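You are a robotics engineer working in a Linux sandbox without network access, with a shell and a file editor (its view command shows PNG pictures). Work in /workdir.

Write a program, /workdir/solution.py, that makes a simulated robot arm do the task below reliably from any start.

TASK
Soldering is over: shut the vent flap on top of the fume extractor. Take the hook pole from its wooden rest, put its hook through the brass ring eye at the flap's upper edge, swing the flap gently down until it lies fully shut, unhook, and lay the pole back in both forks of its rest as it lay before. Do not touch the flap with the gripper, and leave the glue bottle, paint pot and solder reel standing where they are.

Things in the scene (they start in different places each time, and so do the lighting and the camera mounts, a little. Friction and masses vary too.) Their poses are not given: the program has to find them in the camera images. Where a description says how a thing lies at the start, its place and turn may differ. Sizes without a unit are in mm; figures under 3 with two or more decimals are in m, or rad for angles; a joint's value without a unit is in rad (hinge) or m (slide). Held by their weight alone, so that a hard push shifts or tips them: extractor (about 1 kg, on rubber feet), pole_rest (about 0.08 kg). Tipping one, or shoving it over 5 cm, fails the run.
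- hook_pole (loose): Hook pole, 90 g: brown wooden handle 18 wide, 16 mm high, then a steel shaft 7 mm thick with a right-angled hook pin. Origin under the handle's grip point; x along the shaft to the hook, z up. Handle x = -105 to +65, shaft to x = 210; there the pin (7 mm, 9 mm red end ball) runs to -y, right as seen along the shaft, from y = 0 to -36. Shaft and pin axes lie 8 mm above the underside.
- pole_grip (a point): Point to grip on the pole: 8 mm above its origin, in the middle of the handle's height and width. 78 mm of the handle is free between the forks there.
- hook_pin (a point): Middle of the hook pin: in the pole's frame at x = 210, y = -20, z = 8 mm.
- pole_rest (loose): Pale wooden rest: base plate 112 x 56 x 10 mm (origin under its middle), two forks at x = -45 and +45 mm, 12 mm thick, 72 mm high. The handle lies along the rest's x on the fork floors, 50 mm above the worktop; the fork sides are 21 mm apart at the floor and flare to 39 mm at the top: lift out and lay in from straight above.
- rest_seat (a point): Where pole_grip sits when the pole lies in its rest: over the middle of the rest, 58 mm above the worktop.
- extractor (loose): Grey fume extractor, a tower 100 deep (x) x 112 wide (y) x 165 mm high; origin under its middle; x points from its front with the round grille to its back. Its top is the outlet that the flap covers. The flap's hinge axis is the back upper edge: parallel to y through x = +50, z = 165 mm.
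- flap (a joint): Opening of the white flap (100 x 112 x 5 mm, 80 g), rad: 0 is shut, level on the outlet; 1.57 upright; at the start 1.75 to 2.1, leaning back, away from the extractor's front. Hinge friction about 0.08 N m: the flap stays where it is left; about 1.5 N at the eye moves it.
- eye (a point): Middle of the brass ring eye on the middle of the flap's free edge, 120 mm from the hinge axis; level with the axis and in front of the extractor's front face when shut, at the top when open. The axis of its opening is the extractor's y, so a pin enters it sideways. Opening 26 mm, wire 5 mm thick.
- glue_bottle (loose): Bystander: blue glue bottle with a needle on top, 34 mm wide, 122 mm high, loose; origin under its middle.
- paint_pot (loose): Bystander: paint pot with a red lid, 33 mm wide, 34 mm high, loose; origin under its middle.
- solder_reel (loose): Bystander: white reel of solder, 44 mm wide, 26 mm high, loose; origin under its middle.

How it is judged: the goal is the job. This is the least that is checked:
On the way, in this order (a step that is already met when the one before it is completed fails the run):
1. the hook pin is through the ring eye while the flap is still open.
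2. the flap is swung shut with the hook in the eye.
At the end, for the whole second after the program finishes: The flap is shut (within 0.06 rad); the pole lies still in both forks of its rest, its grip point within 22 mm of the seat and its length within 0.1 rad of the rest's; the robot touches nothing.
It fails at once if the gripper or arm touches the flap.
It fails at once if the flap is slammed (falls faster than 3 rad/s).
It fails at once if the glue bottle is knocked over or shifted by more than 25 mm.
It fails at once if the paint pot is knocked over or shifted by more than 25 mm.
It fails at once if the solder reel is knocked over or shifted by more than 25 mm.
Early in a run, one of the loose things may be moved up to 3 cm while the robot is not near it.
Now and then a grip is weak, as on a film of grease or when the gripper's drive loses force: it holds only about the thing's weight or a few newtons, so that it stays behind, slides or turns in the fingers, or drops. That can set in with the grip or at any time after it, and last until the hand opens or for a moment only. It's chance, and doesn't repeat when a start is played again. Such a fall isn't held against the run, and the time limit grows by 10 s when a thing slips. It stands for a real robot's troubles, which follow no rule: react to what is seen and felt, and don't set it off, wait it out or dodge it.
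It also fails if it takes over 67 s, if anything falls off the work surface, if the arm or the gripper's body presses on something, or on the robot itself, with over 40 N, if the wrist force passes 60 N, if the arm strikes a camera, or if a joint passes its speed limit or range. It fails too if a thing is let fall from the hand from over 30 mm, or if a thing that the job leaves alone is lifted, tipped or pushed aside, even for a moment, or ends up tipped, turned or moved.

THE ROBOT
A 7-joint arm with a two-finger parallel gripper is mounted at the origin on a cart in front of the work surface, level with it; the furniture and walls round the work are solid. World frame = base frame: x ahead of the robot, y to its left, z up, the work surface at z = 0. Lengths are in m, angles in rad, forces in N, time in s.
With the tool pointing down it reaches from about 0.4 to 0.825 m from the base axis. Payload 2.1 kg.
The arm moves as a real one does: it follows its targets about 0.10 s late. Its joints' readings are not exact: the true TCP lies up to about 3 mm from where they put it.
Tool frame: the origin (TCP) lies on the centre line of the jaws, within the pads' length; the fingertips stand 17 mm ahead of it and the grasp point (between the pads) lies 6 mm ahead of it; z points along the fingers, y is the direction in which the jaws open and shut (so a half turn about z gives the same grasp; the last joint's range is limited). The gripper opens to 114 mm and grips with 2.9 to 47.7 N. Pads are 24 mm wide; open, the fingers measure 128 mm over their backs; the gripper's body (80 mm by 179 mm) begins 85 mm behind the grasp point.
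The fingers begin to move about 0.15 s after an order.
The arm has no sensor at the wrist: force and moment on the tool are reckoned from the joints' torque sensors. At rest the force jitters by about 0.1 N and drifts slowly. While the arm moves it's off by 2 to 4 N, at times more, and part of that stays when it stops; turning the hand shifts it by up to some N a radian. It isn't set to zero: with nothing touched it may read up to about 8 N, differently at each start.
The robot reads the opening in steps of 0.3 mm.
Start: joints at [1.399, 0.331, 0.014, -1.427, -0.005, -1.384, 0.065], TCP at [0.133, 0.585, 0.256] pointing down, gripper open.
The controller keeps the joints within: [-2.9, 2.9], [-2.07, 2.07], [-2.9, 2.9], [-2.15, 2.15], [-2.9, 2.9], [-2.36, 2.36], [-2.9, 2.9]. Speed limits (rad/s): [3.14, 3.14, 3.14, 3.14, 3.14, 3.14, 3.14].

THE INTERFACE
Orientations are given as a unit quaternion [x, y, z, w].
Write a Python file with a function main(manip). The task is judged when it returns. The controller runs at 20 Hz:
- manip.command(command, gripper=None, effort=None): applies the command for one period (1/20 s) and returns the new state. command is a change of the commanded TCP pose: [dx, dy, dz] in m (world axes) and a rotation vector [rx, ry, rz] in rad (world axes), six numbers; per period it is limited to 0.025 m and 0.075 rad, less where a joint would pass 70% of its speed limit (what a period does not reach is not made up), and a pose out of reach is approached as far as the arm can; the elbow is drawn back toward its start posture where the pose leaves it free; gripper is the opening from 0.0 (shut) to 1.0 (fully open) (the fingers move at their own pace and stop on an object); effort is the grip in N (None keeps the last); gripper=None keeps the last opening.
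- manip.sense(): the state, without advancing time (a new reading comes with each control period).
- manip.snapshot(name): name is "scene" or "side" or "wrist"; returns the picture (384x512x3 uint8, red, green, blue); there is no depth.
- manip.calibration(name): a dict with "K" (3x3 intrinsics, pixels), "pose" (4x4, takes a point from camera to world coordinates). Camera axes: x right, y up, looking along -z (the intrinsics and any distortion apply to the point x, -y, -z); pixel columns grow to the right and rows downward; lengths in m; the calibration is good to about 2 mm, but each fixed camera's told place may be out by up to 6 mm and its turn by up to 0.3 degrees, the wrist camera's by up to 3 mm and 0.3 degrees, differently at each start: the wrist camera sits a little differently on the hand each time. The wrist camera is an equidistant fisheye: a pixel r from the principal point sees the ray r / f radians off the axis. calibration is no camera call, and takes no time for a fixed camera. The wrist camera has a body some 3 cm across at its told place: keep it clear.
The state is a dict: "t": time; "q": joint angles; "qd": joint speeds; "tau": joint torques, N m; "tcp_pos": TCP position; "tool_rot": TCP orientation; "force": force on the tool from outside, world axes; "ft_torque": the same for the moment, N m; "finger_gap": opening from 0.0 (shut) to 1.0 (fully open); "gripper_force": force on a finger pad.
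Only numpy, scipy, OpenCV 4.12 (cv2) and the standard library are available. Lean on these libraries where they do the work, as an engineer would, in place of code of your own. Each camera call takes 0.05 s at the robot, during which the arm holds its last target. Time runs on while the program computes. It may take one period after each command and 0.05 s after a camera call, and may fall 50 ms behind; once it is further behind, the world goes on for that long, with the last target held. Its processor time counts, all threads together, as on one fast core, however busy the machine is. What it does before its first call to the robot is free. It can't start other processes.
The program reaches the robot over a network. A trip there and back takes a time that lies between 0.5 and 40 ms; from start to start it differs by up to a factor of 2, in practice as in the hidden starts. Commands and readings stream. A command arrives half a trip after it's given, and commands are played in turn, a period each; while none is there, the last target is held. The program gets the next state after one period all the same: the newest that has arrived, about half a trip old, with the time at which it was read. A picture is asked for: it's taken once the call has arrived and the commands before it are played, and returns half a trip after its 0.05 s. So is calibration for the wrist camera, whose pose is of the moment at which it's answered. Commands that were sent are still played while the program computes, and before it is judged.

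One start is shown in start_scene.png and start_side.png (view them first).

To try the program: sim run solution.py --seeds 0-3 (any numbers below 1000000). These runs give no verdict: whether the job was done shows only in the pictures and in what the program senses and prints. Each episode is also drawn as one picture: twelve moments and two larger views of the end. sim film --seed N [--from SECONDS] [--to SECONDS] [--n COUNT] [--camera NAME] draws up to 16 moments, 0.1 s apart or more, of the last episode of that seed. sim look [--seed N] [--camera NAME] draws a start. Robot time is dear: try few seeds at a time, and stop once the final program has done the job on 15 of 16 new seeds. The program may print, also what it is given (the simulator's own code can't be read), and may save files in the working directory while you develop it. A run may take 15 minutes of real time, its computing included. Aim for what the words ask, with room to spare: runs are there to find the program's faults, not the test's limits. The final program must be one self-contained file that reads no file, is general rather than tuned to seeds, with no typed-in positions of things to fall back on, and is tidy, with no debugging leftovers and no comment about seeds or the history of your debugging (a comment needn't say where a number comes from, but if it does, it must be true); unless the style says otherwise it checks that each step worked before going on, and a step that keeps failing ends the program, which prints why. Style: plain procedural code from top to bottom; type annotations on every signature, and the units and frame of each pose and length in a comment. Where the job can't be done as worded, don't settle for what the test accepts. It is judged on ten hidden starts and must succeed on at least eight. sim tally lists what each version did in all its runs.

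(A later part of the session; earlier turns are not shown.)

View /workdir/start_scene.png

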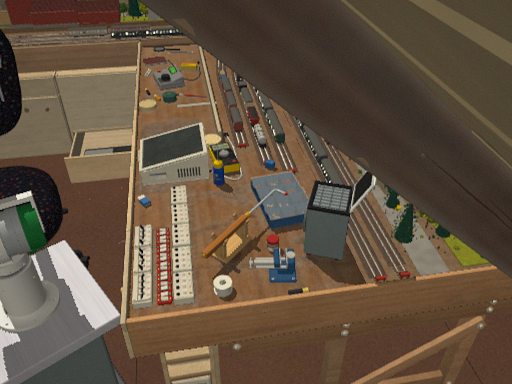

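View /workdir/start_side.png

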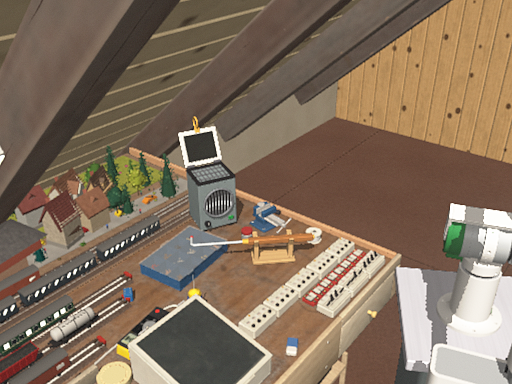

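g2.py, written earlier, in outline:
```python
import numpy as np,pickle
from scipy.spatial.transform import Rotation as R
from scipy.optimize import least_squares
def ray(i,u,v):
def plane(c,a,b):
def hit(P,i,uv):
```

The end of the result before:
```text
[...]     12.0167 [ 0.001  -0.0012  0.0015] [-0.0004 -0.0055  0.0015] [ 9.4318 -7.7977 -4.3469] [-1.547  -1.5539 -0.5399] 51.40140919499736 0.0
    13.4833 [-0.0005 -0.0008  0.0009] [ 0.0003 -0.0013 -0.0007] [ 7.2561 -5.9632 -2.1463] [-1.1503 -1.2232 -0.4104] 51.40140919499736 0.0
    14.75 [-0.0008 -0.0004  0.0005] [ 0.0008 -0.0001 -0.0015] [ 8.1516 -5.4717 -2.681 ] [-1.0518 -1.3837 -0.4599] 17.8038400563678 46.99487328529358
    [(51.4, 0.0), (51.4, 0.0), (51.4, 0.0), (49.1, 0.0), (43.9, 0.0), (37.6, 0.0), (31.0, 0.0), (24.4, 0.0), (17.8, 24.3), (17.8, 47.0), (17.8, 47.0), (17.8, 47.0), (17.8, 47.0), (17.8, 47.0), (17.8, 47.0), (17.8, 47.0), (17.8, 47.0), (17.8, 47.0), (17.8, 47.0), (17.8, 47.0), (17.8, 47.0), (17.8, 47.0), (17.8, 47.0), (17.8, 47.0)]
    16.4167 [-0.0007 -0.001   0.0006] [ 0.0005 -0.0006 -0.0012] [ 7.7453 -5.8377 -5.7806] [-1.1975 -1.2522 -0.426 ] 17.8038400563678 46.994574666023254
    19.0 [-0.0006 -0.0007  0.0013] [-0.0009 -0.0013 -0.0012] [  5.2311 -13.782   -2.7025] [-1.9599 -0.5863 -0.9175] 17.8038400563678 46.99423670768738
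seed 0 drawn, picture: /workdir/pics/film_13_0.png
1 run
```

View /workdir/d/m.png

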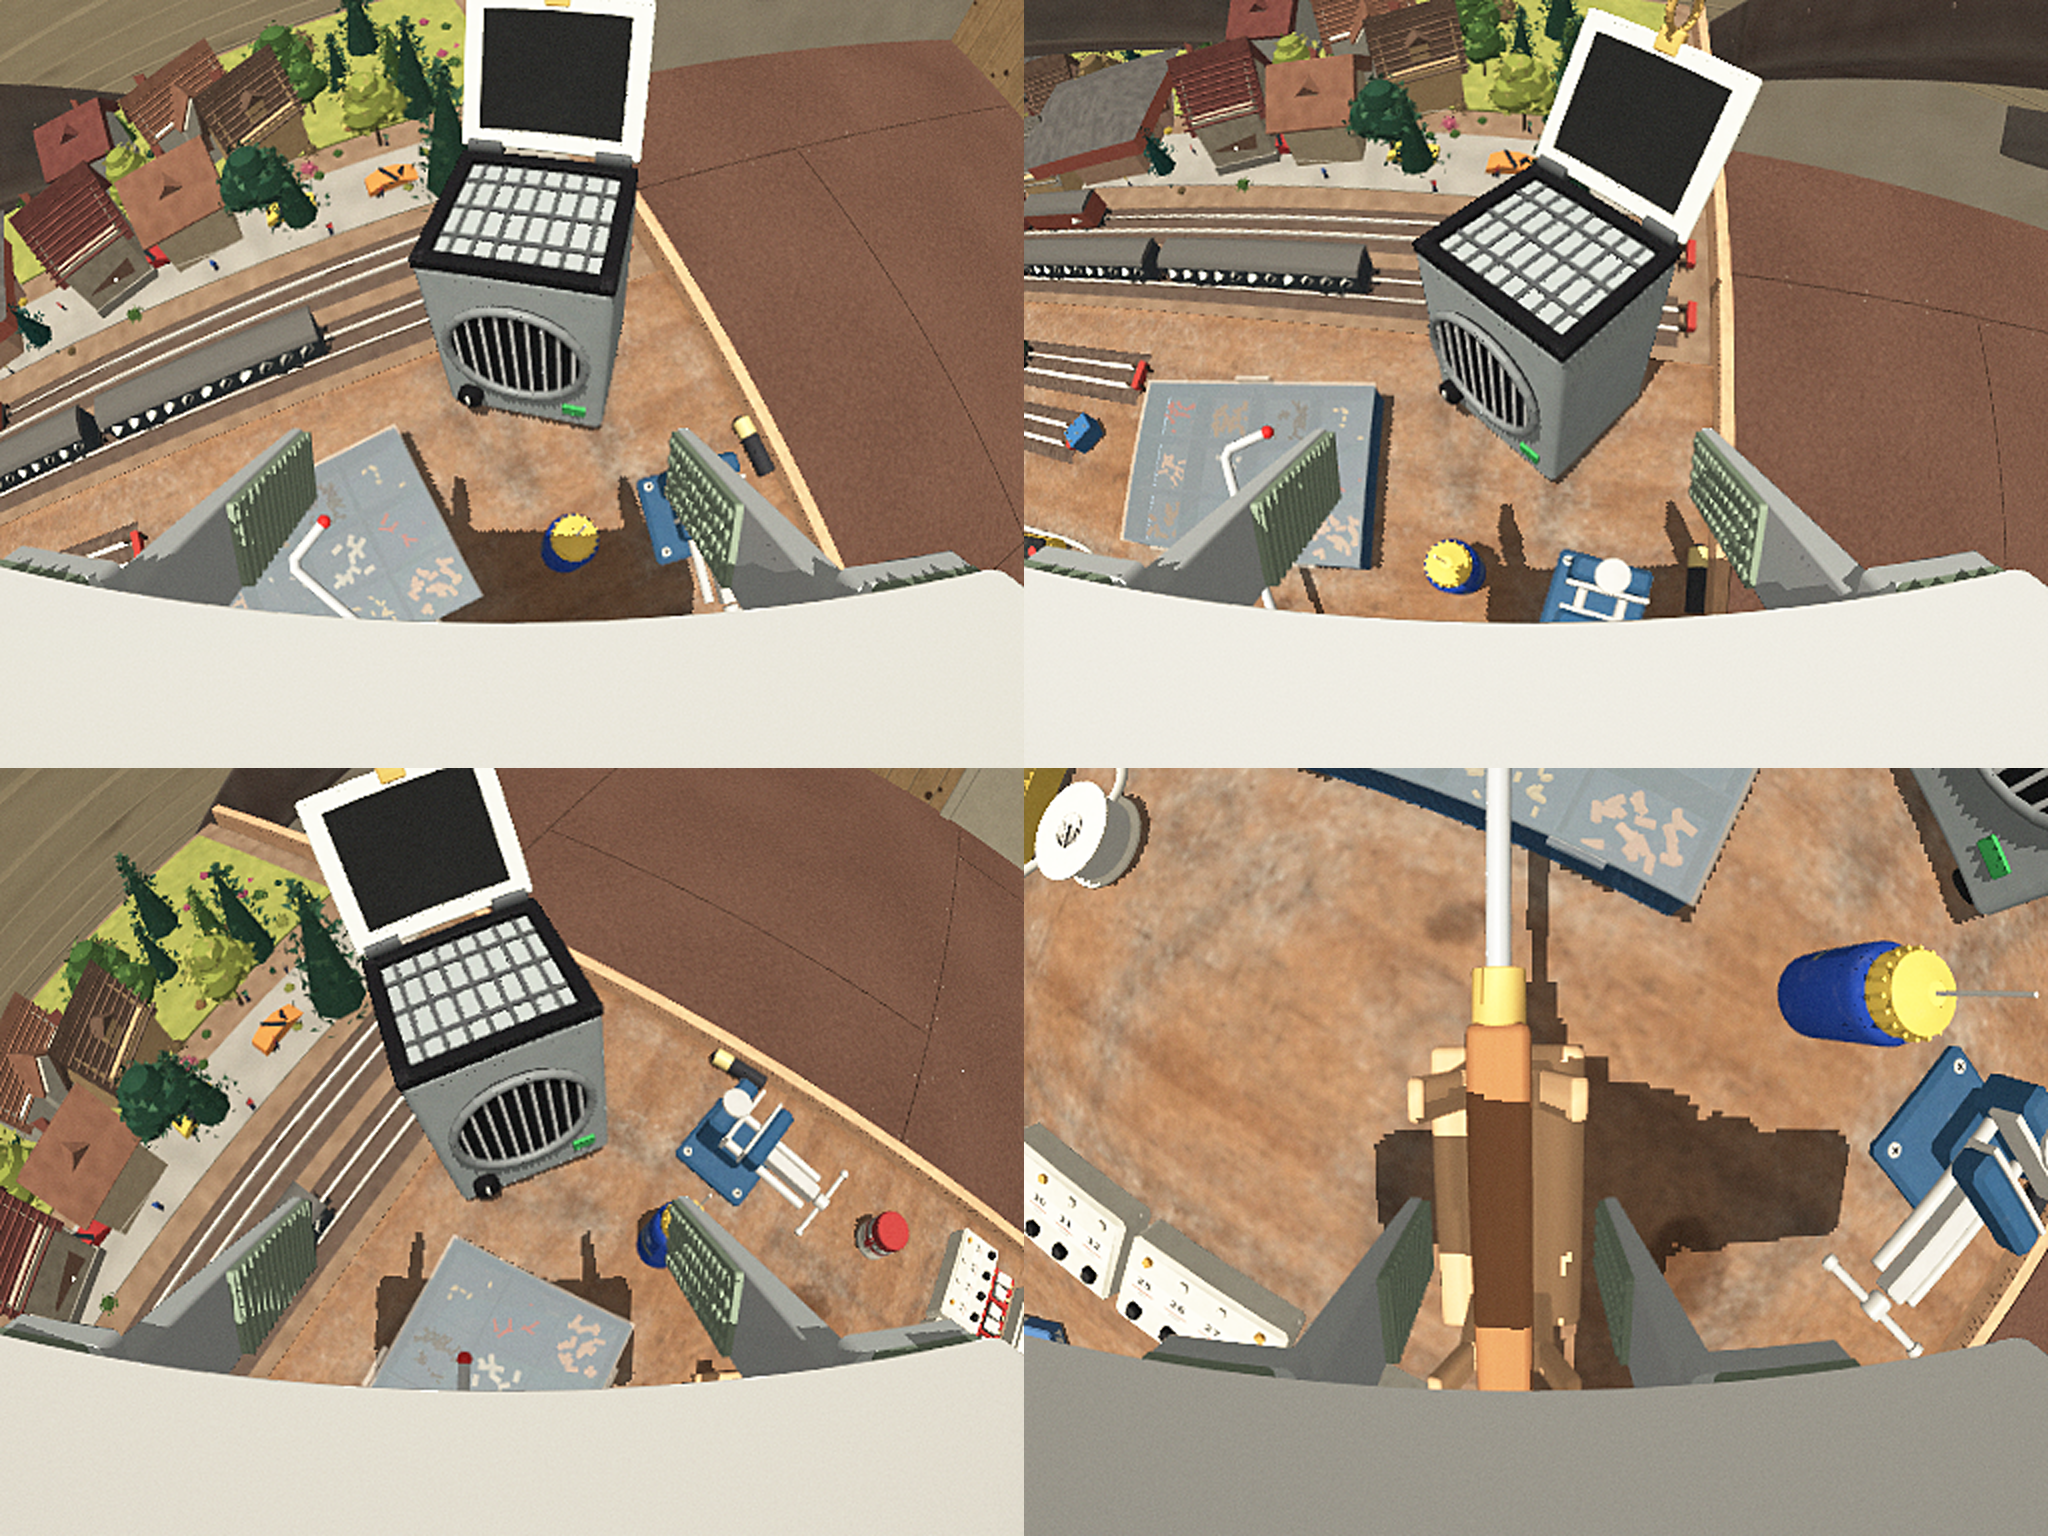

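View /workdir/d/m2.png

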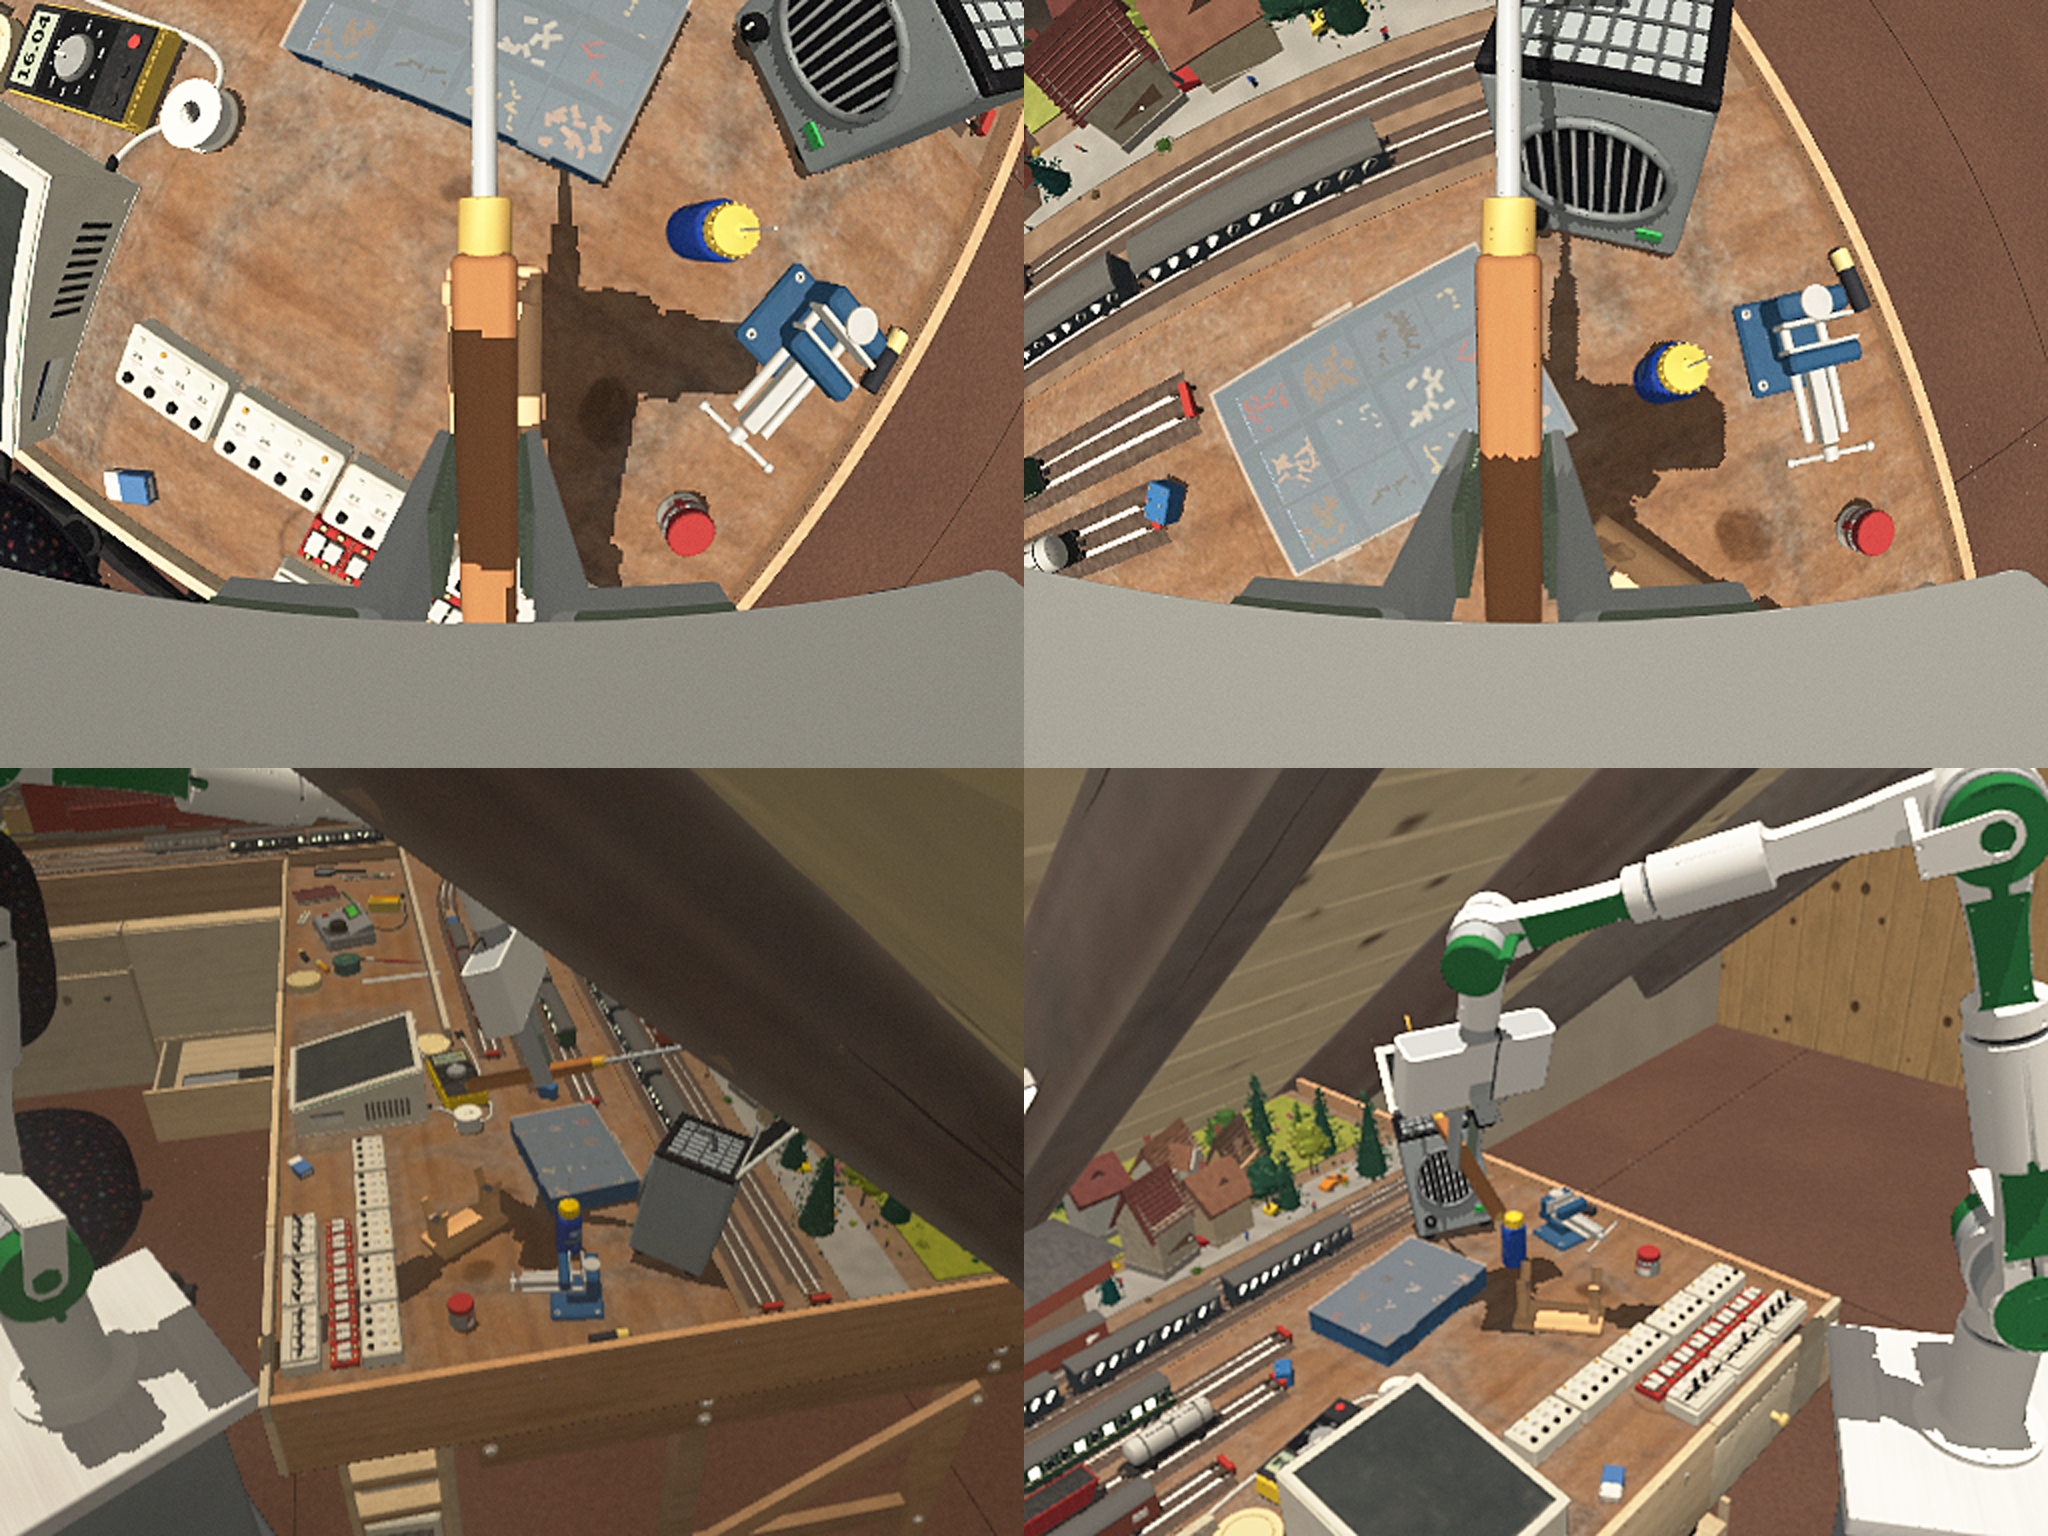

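```bash
cd /workdir; sed -i 's/p1.pkl/p2.pkl/' g2.py; cat > g3.py <<'E'
from g2 import *
import cv2
def proj(i,P,dc=np.zeros(6)):
    n,_,c,_=out[i];K=c['K'];q=R.from_rotvec(dc[3:]).apply((np.atleast_2d(P)-c['pose'][:3,3])@c['pose'][:3,:3]-dc[:3])*[1,-1,-1]
    r=np.hypot(q[:,0],q[:,1]);k=np.arctan2(r,q[:,2])/r if n=='wrist' else 1/q[:,2]
    return q[:,:2]*k[:,None]*K[0,0]+K[:2,2]
px={0:[(484,8),(631,13),(623,142),(479,127),(474,165),(621,179),(601,274),(432,255)],3:[(577,33),(712,89),(648,201),(531,142),(526,181),(632,256),(541,335),(416,245)],4:[(321,45),(477,8),(508,113),(369,163),(379,201),(527,147),(578,235),(410,296)]}
def pts(p):
    f=lambda a,y,h=0:[.05-a*np.cos(p[4])+h*np.sin(p[4]),y,.165+a*np.sin(p[4])+h*np.cos(p[4])]
    P=np.array([f(p[5],p[7],p[11]),f(p[5],-p[7],p[11]),f(p[6],-p[7],p[11]),f(p[6],p[7],p[11]),[p[8],p[10],p[9]],[p[8],-p[10],p[9]],[-p[8],-p[10],p[9]],[-p[8],p[10],p[9]]])
    return R.from_euler('z',p[3]).apply(P)+p[:3]
f=least_squares(lambda p:np.r_[np.concatenate([(proj(i,pts(p),p[12:])-(np.array(px[i])/2-.25)).ravel() for i in px]),p[2]*1e4,p[12:]*200],[.68,-.3,0,-.9,1.9,.09,.01,.045,.04,.16,.045,0]+[0]*6);print(f.x,f.fun)
dc=f.x[12:]
def rect(i,o,a,b,h=.08):
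    g=np.linspace(-h,h,641);U,V=np.meshgrid(g,g);uv=proj(i,o+U.reshape(-1,1)*a-V.reshape(-1,1)*b,dc).astype('f4').reshape(641,641,2)
    im=cv2.remap(out[i][1][...,::-1].copy(),uv,None,cv2.INTER_CUBIC);im[::40,::3]=(0,255,0);im[::3,::40]=(0,255,0);im[320]=255;im[:,320]=255;return im
E=R.from_euler('z',f.x[3]).as_matrix();th=f.x[4];fd=E@[-np.cos(th),0,np.sin(th)];fn=E@[np.sin(th),0,np.cos(th)]
o=f.x[:3];h=o+E@[.05,0,.165]
s=out[0][3];T=R.from_quat(s['tool_rot']).as_matrix();s8=out[11][3];T8=R.from_quat(s8['tool_rot']).as_matrix()
cv2.imwrite('d/m.png',np.vstack([np.hstack([rect(0,o+[0,0,f.x[9]],E[:,0],E[:,1]),rect(3,h+.07*fd+f.x[11]*fn,fd,E[:,1]),rect(0,o+E@[-.05,0,.09],-E[:,1],E[:,2])]),
np.hstack([rect(0,s['tcp_pos']+T[:,1]*.057,T[:,0],-T[:,2]),rect(0,s['tcp_pos']-T[:,1]*.057,T[:,0],-T[:,2]),rect(11,s8['tcp_pos']+T8@[.06,0,0],T8[:,0],-T8[:,1])]),
np.hstack([rect(3,o+[0,0,f.x[9]],E[:,0],E[:,1]),rect(4,o+[0,0,f.x[9]],E[:,0],E[:,1]),rect(3,h+.12*fd,fd,fn)])]))
E
python3 g3.py
```

View /workdir/d/m.png

```text
[ 0.7139 -0.3415  0.     -1.1076  2.1879  0.0906  0.0232  0.0396  0.0337  0.1784  0.042  -0.017  -0.0025  0.0251 -0.0095 -0.0159 -0.0325  0.011 ] [-0.4539  0.7012 -0.4458  6.1403 -4.7449  1.0754 -2.8543 -0.6845 -4.6179 -1.0584 -4.5705  2.2245 -2.5842  4.566   0.2112  1.1764  1.1659 -2.8712
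  0.5683  2.3184  2.209   4.417   0.5212 -2.0834 -7.5567 -5.3726  1.304  -3.795   5.7967  1.1253  4.9975  0.175   4.686  -2.086  -0.5075 -5.2846
  0.0972 -0.1337  0.566  -2.4164  0.2554 -1.6555 -1.4744  0.8313 -0.2333  0.8813  3.6832 -0.5776  0.     -0.4996  5.0245 -1.909  -3.1852 -6.4983
  2.2002]
```

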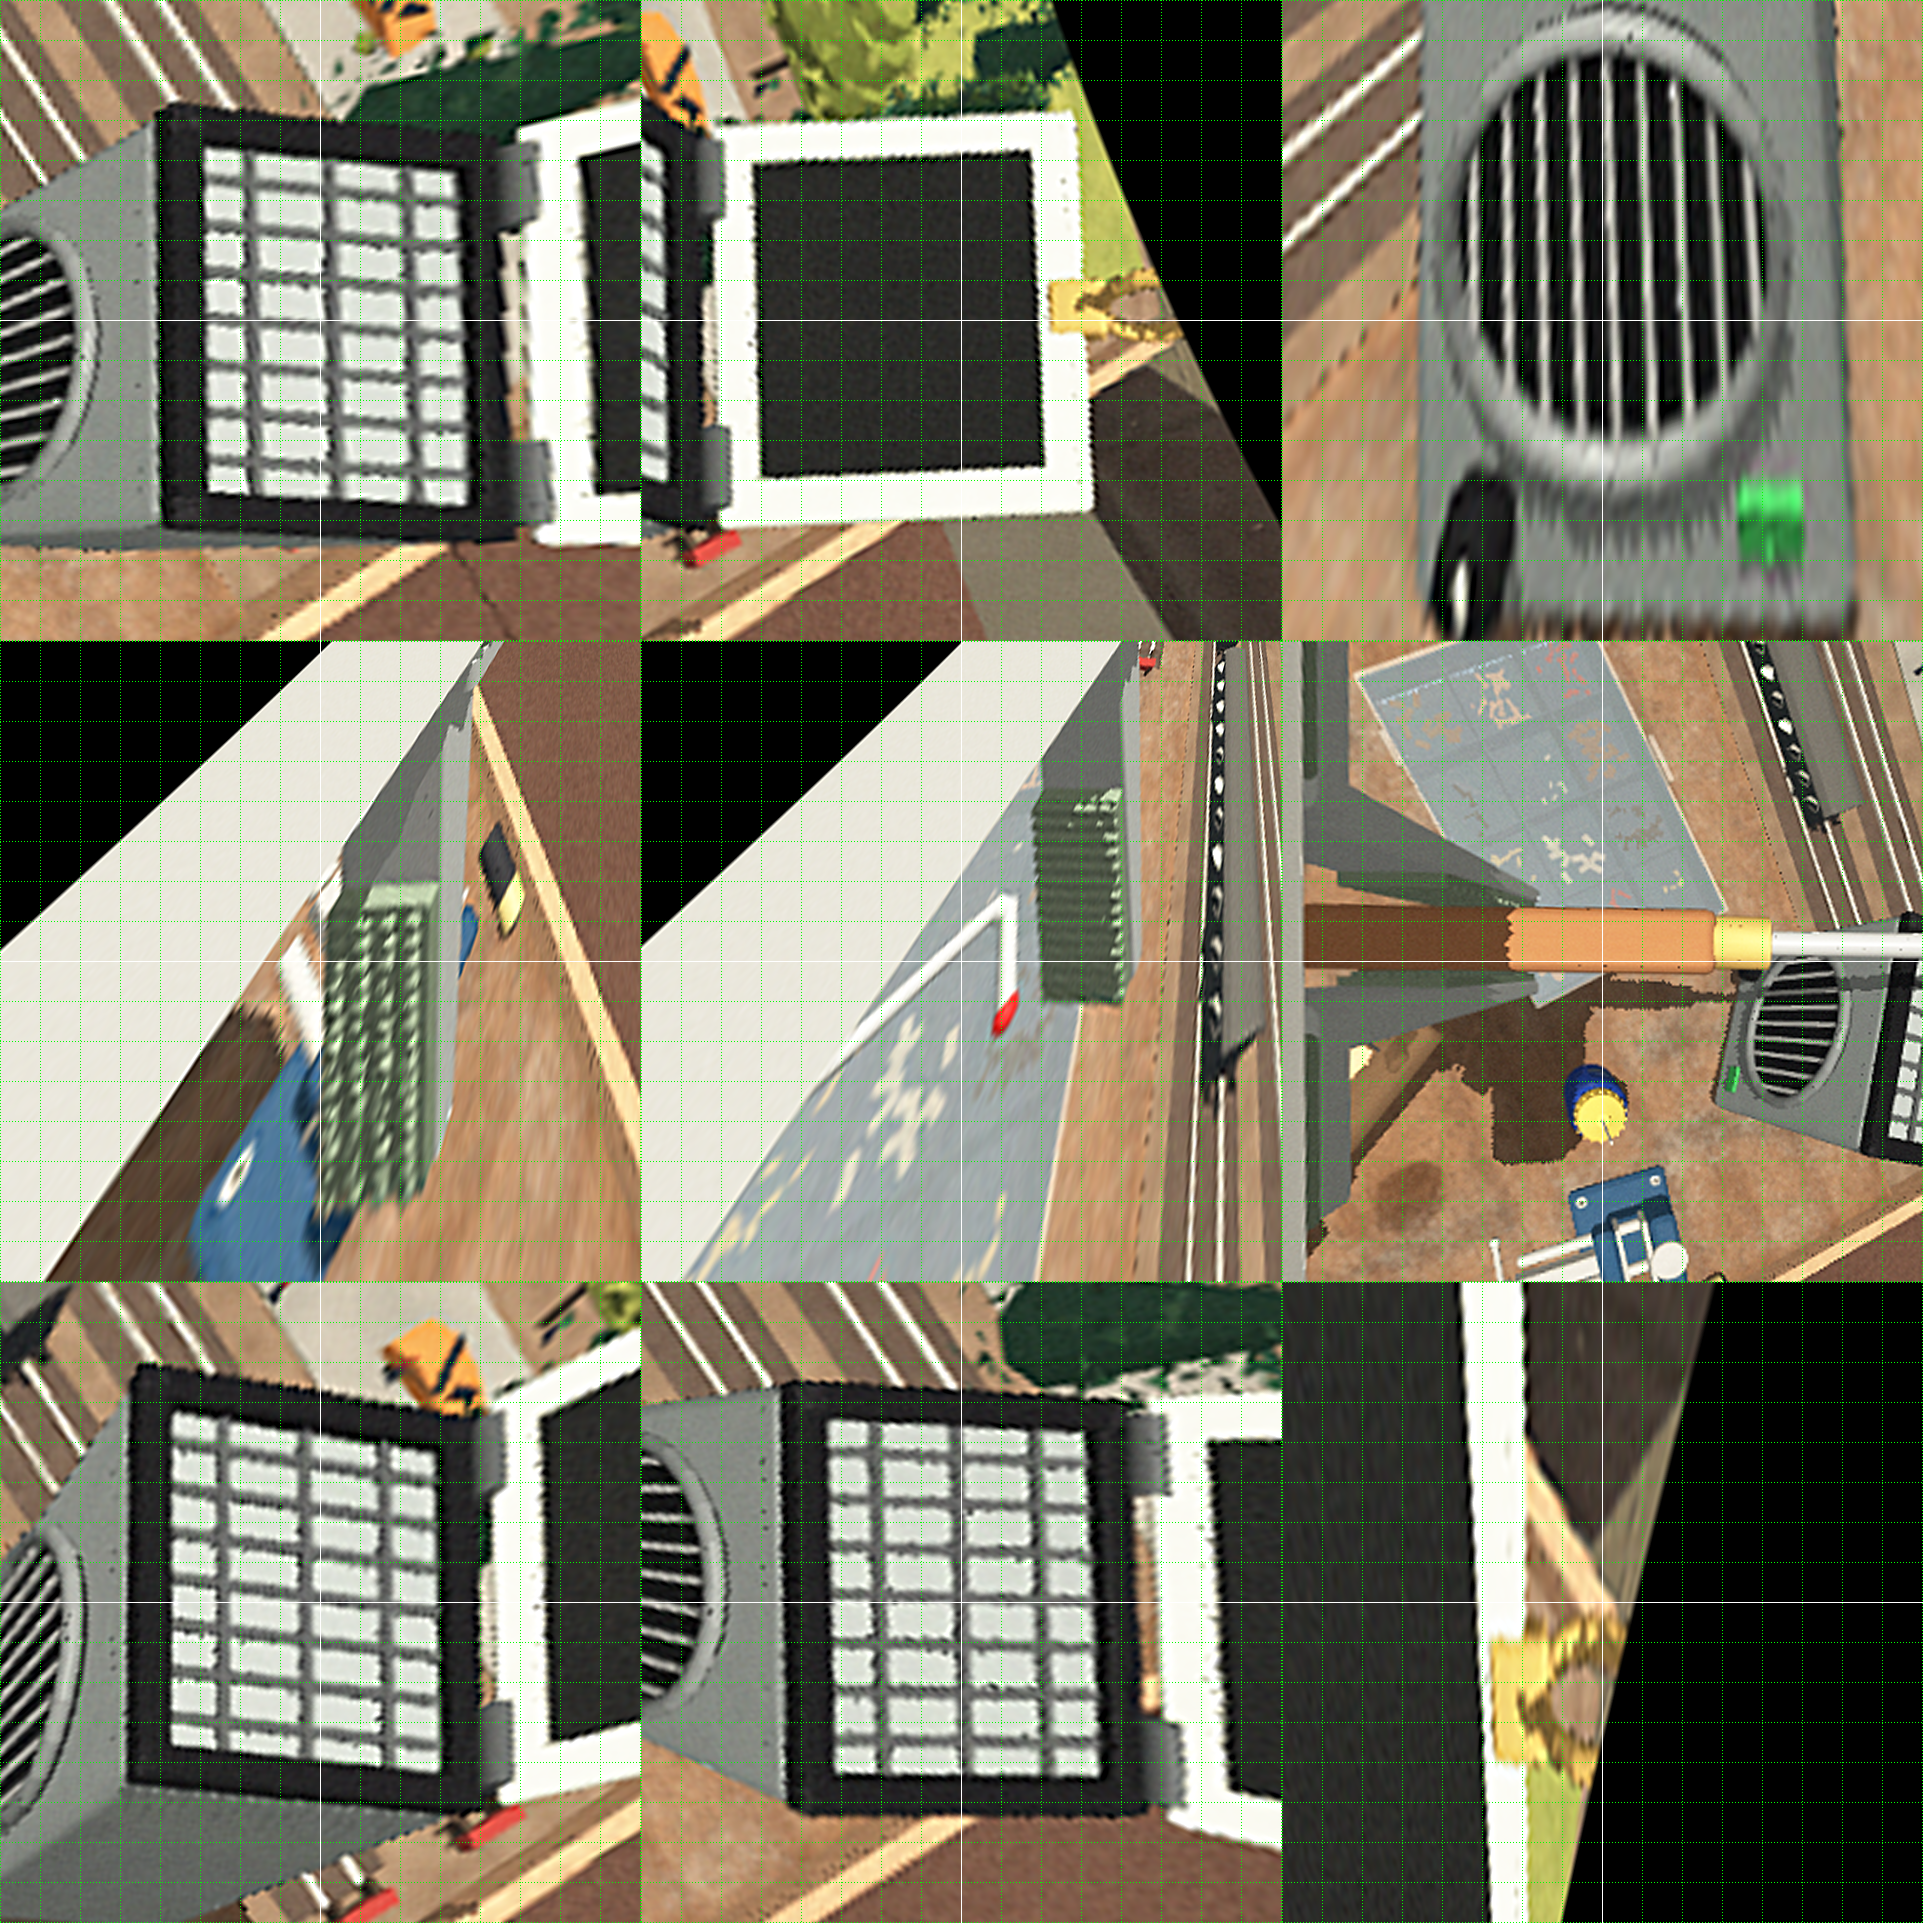

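```bash
cd /workdir; python3 - <<'E'
s=open('g3.py').read()
s=s.replace("R.from_euler('z',p[3]).apply(P)","R.from_euler('ZYX',[p[3],p[18],p[19]]).apply(P)").replace("p[12:]","p[12:18]").replace("[0]*6","[0]*8").replace("p[2]*1e4","(p[11]+.003)*1e4").replace("f.x[12:]","f.x[12:18]").replace("R.from_euler('z',f.x[3])","R.from_euler('ZYX',f.x[[3,18,19]])")
s+='''
for k in range(8):
    A=0;B=0
    for i in px:
        o,d=ray(i,*px[i][k]);M=np.eye(3)-np.outer(d,d);A=A+M;B=B+M@o
    P=np.linalg.solve(A,B);print(P,[proj(i,P)[0]-np.array(px[i][k])/2+.25 for i in px])
'''
open('g3.py','w').write(s)
E
python3 g3.py
```

View /workdir/d/m.png

```text
[ 0.692  -0.3264  0.0381 -1.1622  2.0613  0.0623 -0.0066  0.0413  0.0396  0.1342  0.0437 -0.003  -0.0076  0.0233 -0.0088 -0.0069 -0.0126  0.0017
  0.1852 -0.104 ] [-1.8638  2.4514 -1.9844  4.4662 -3.9179  0.1251 -2.7514  0.443  -1.0568  1.3271 -2.5198  2.7381 -3.9364  3.0511 -2.8452  0.5269  1.2598 -0.919
 -0.2916  0.4113  2.244   3.8679  0.8735 -0.6248 -2.1895 -1.3366  4.6915 -2.1054  1.9493 -1.4991  2.1871 -1.8782  2.6152  0.2862 -2.1885 -7.1652
  1.8831 -2.3997  1.0536 -1.6563  2.2726 -0.5168 -0.4748  0.0756  1.4067 -0.9344  1.7577  0.2031  0.     -1.5182  4.6559 -1.7631 -1.3802 -2.5117
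  0.3474]
[ 0.8064 -0.4295  0.2018] [array([-3.1847,  1.7697]), array([1.5504, 0.1126]), array([ 1.1981, -2.1389])]
[ 0.7151 -0.4632  0.215 ] [array([-2.3488,  5.3724]), array([-1.0261,  3.6578]), array([-1.5125, -8.7584])]
[ 0.6905 -0.4218  0.1541] [array([-5.4756, -0.0764]), array([0.7927, 5.6929]), array([ 0.628 , -5.2399])]
[ 0.7783 -0.3865  0.1373] [array([-3.5368,  1.2738]), array([1.0299, 2.2113]), array([ 0.4118, -3.6155])]
[ 0.7787 -0.383   0.1   ] [array([-1.5708,  1.5352]), array([0.3069, 1.1552]), array([-0.3732, -2.7104])]
[ 0.6769 -0.4086  0.1328] [array([-3.4718,  3.0033]), array([1.4335, 0.2728]), array([ 0.7642, -3.3893])]
[ 0.6442 -0.3332  0.1418] [array([-4.4946,  3.3085]), array([1.3818, 1.509 ]), array([ 0.4988, -4.8184])]
[ 0.7369 -0.2922  0.1269] [array([-3.8744,  1.4797]), array([1.489 , 1.0454]), array([ 1.0683, -2.8622])]
```

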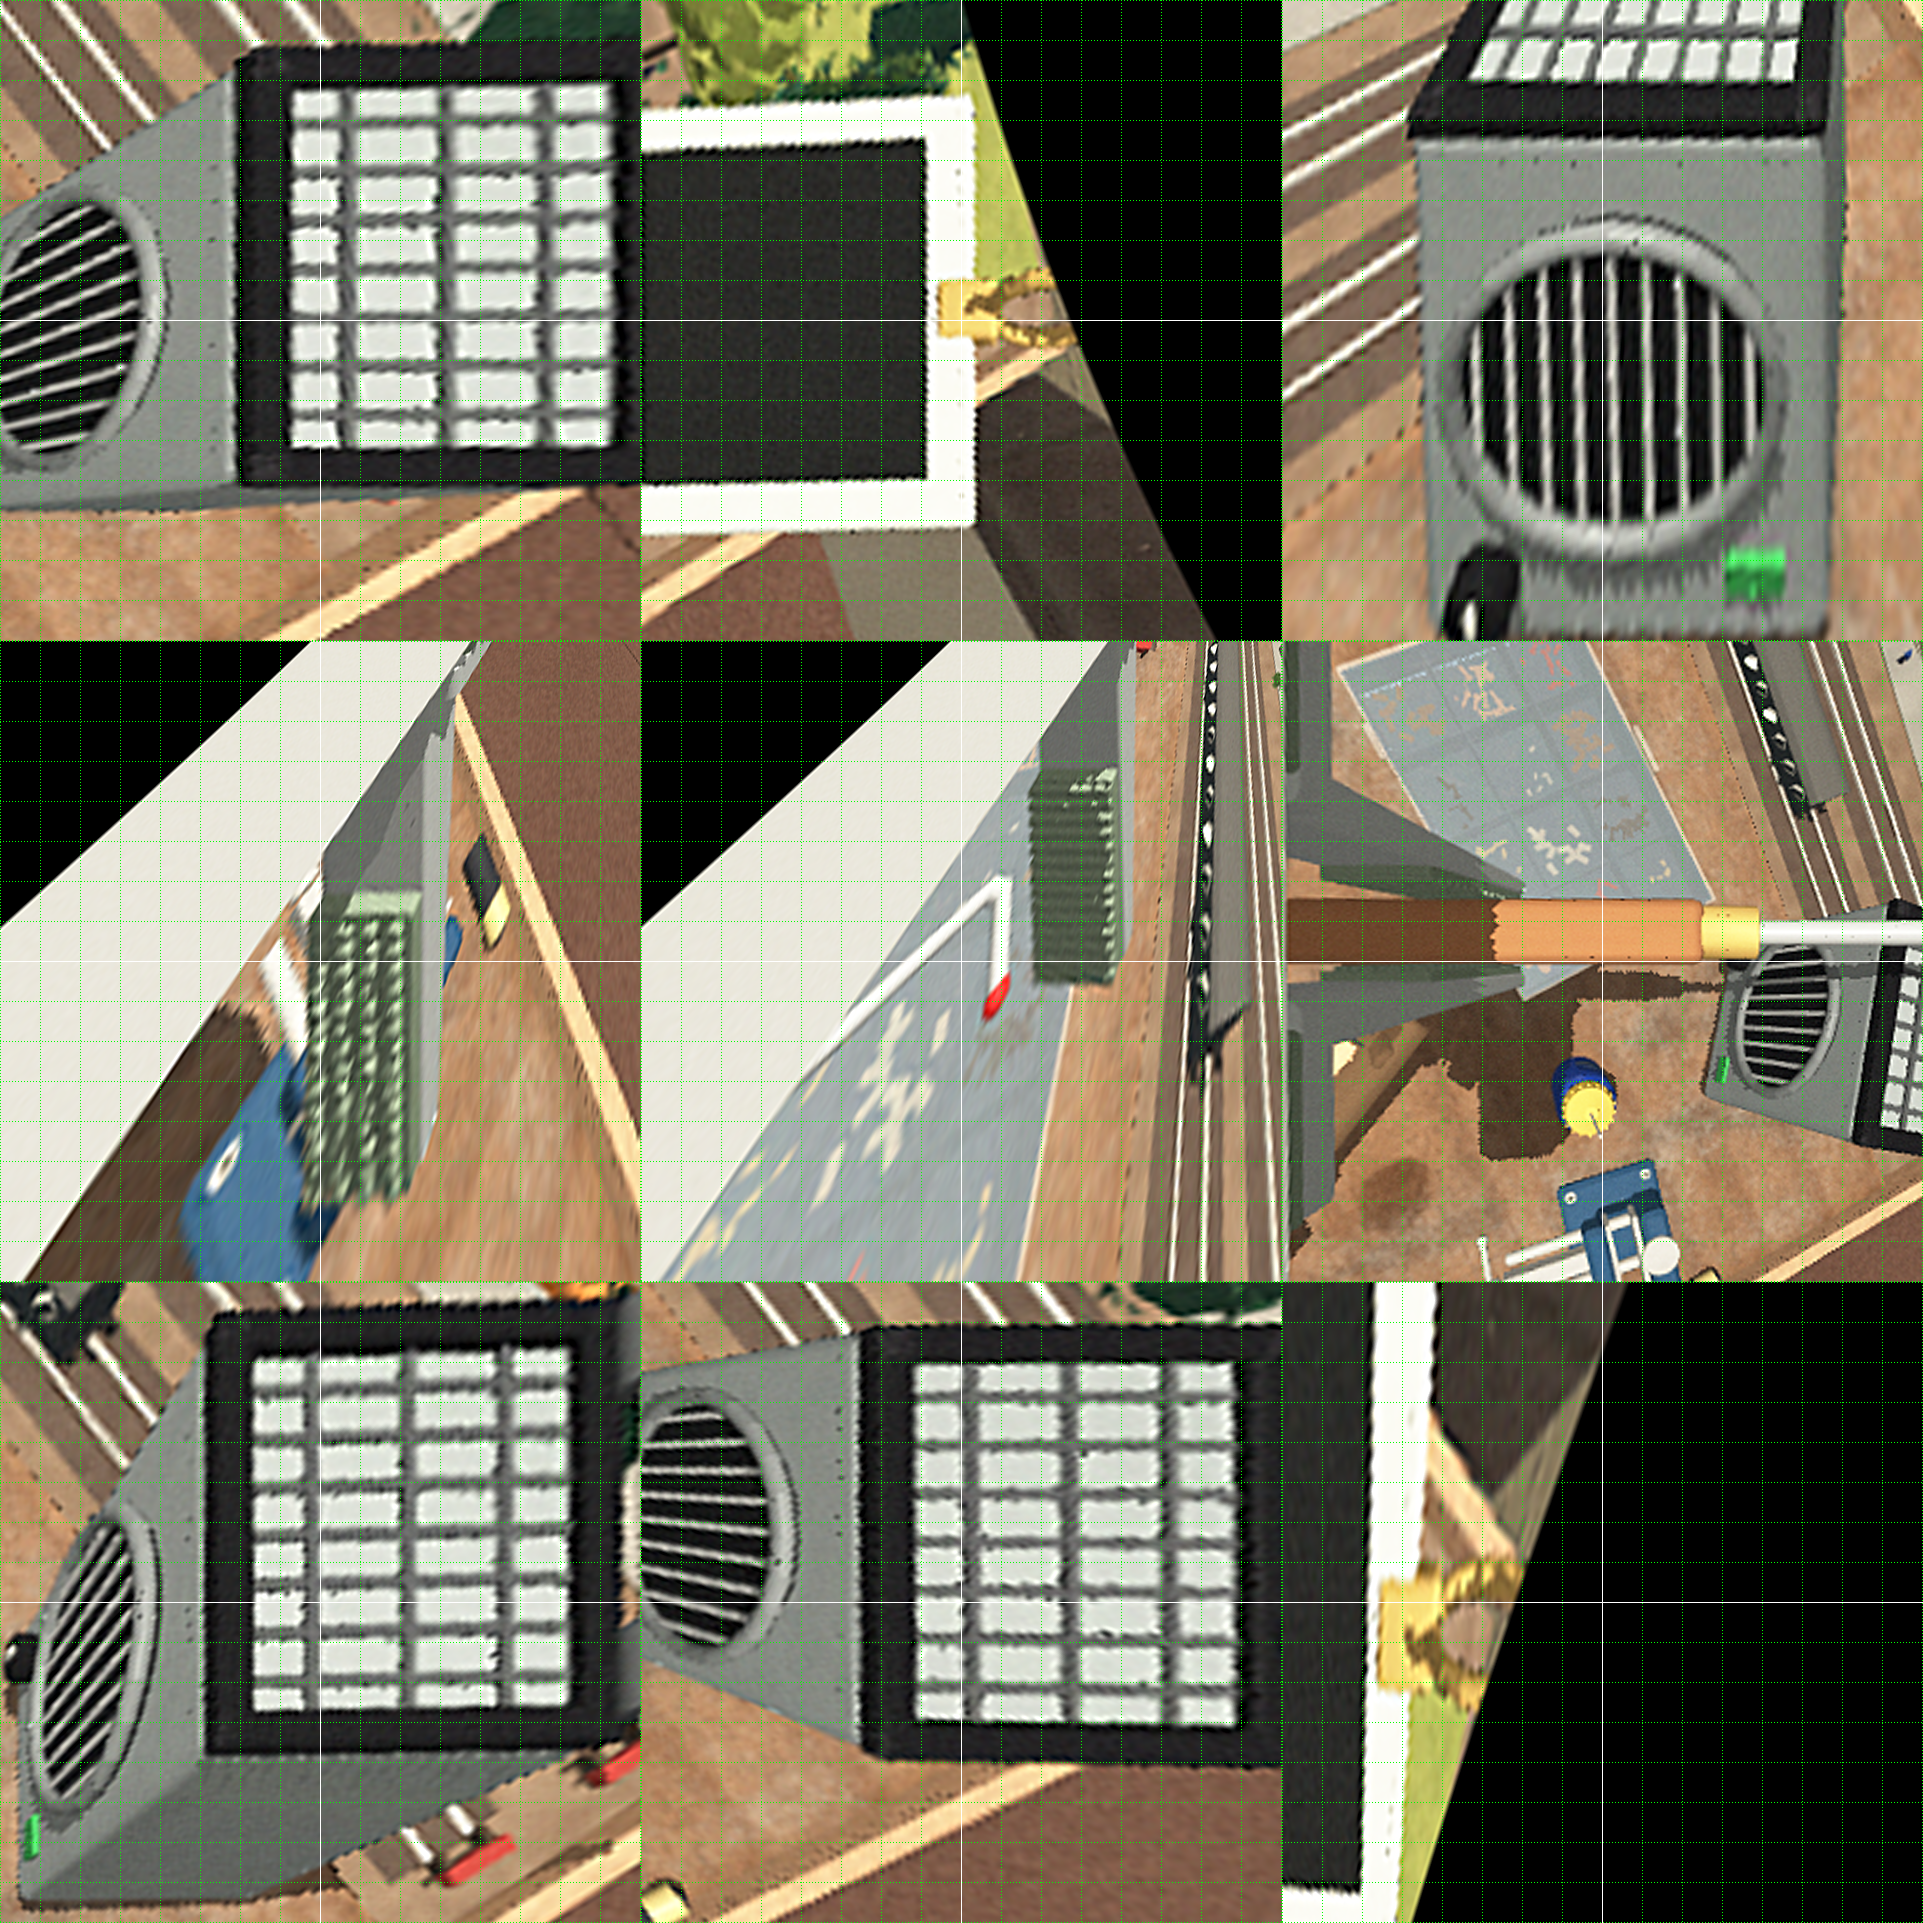

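```bash
cd /workdir; sed -n '1,7p' g3.py > g4.py; cat >> g4.py <<'E'
def tr(q):
    A=0;B=0
    for i in q:
        o,d=ray(i,*q[i]);M=np.eye(3)-np.outer(d,d);A=A+M;B=B+M@o
    P=np.linalg.solve(A,B);print(P,[proj(i,P)[0]-np.array(q[i])/2+.25 for i in q])
tr({0:(323,521),3:(243,432),4:(465,590)})
tr({0:(390,178),3:(488,162),4:(276,260)})
tr({0:(573,410),3:(505,452),4:(584,373),11:(624,235),8:(812,135)})
tr({0:(470,399),3:(426,392),4:(487,420),8:(753,28)})
for i in (0,3,4): print(out[i][2])
I=[cv2.imread(f'd/q{i}.png')[300:560,600:860] for i in (1,9,12)]+[cv2.imread('d/p_scene.png')[300:560,600:860]]
cv2.imwrite('d/m.png',cv2.resize(np.hstack(I),None,fx=1.8,fy=1.8))
E
python3 g4.py
```

View /workdir/d/m.png

```text
[ 0.6978 -0.1337  0.054 ] [array([0.7695, 0.1475]), array([-0.4818,  0.0321]), array([-0.5848, -0.1433])]
[ 0.8997 -0.3972 -0.0063] [array([0.4025, 0.0768]), array([-0.4466,  0.705 ]), array([-0.7173, -0.7021])]
[ 0.6294 -0.3007  0.0138] [array([-5.8437,  1.548 ]), array([-1.978 , -1.1618]), array([-1.5788, -3.1037]), array([ 3.5721, -1.6202]), array([-0.6559,  6.5368])]
[ 0.6964 -0.2639  0.0075] [array([-5.2235,  0.3363]), array([-1.7996, -0.675 ]), array([-0.3096, -4.5967]), array([0.2364, 6.8334])]
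{'K': array([[301.816 ,   0.    , 254.3938],
       [  0.    , 301.816 , 191.1896],
       [  0.    ,   0.    ,   1.    ]]), 'pose': array([[-0.7837,  0.5766, -0.2309,  0.5703],
       [-0.6211, -0.7281,  0.2901, -0.1653],
       [-0.0008,  0.3708,  0.9287,  0.4311],
       [ 0.    ,  0.    ,  0.    ,  1.    ]])}
{'K': array([[301.816 ,   0.    , 254.3938],
       [  0.    , 301.816 , 191.1896],
       [  0.    ,   0.    ,   1.    ]]), 'pose': array([[-0.3866,  0.857 , -0.3408,  0.5215],
       [-0.9223, -0.3593,  0.1427, -0.2619],
       [-0.0001,  0.3694,  0.9293,  0.431 ],
       [ 0.    ,  0.    ,  0.    ,  1.    ]])}
{'K': array([[301.816 ,   0.    , 254.3938],
       [  0.    , 301.816 , 191.1896],
       [  0.    ,   0.    ,   1.    ]]), 'pose': array([[-0.9976,  0.0639, -0.028 ,  0.6689],
       [-0.0697, -0.927 ,  0.3684, -0.1227],
       [-0.0024,  0.3695,  0.9292,  0.4213],
       [ 0.    ,  0.    ,  0.    ,  1.    ]])}
```

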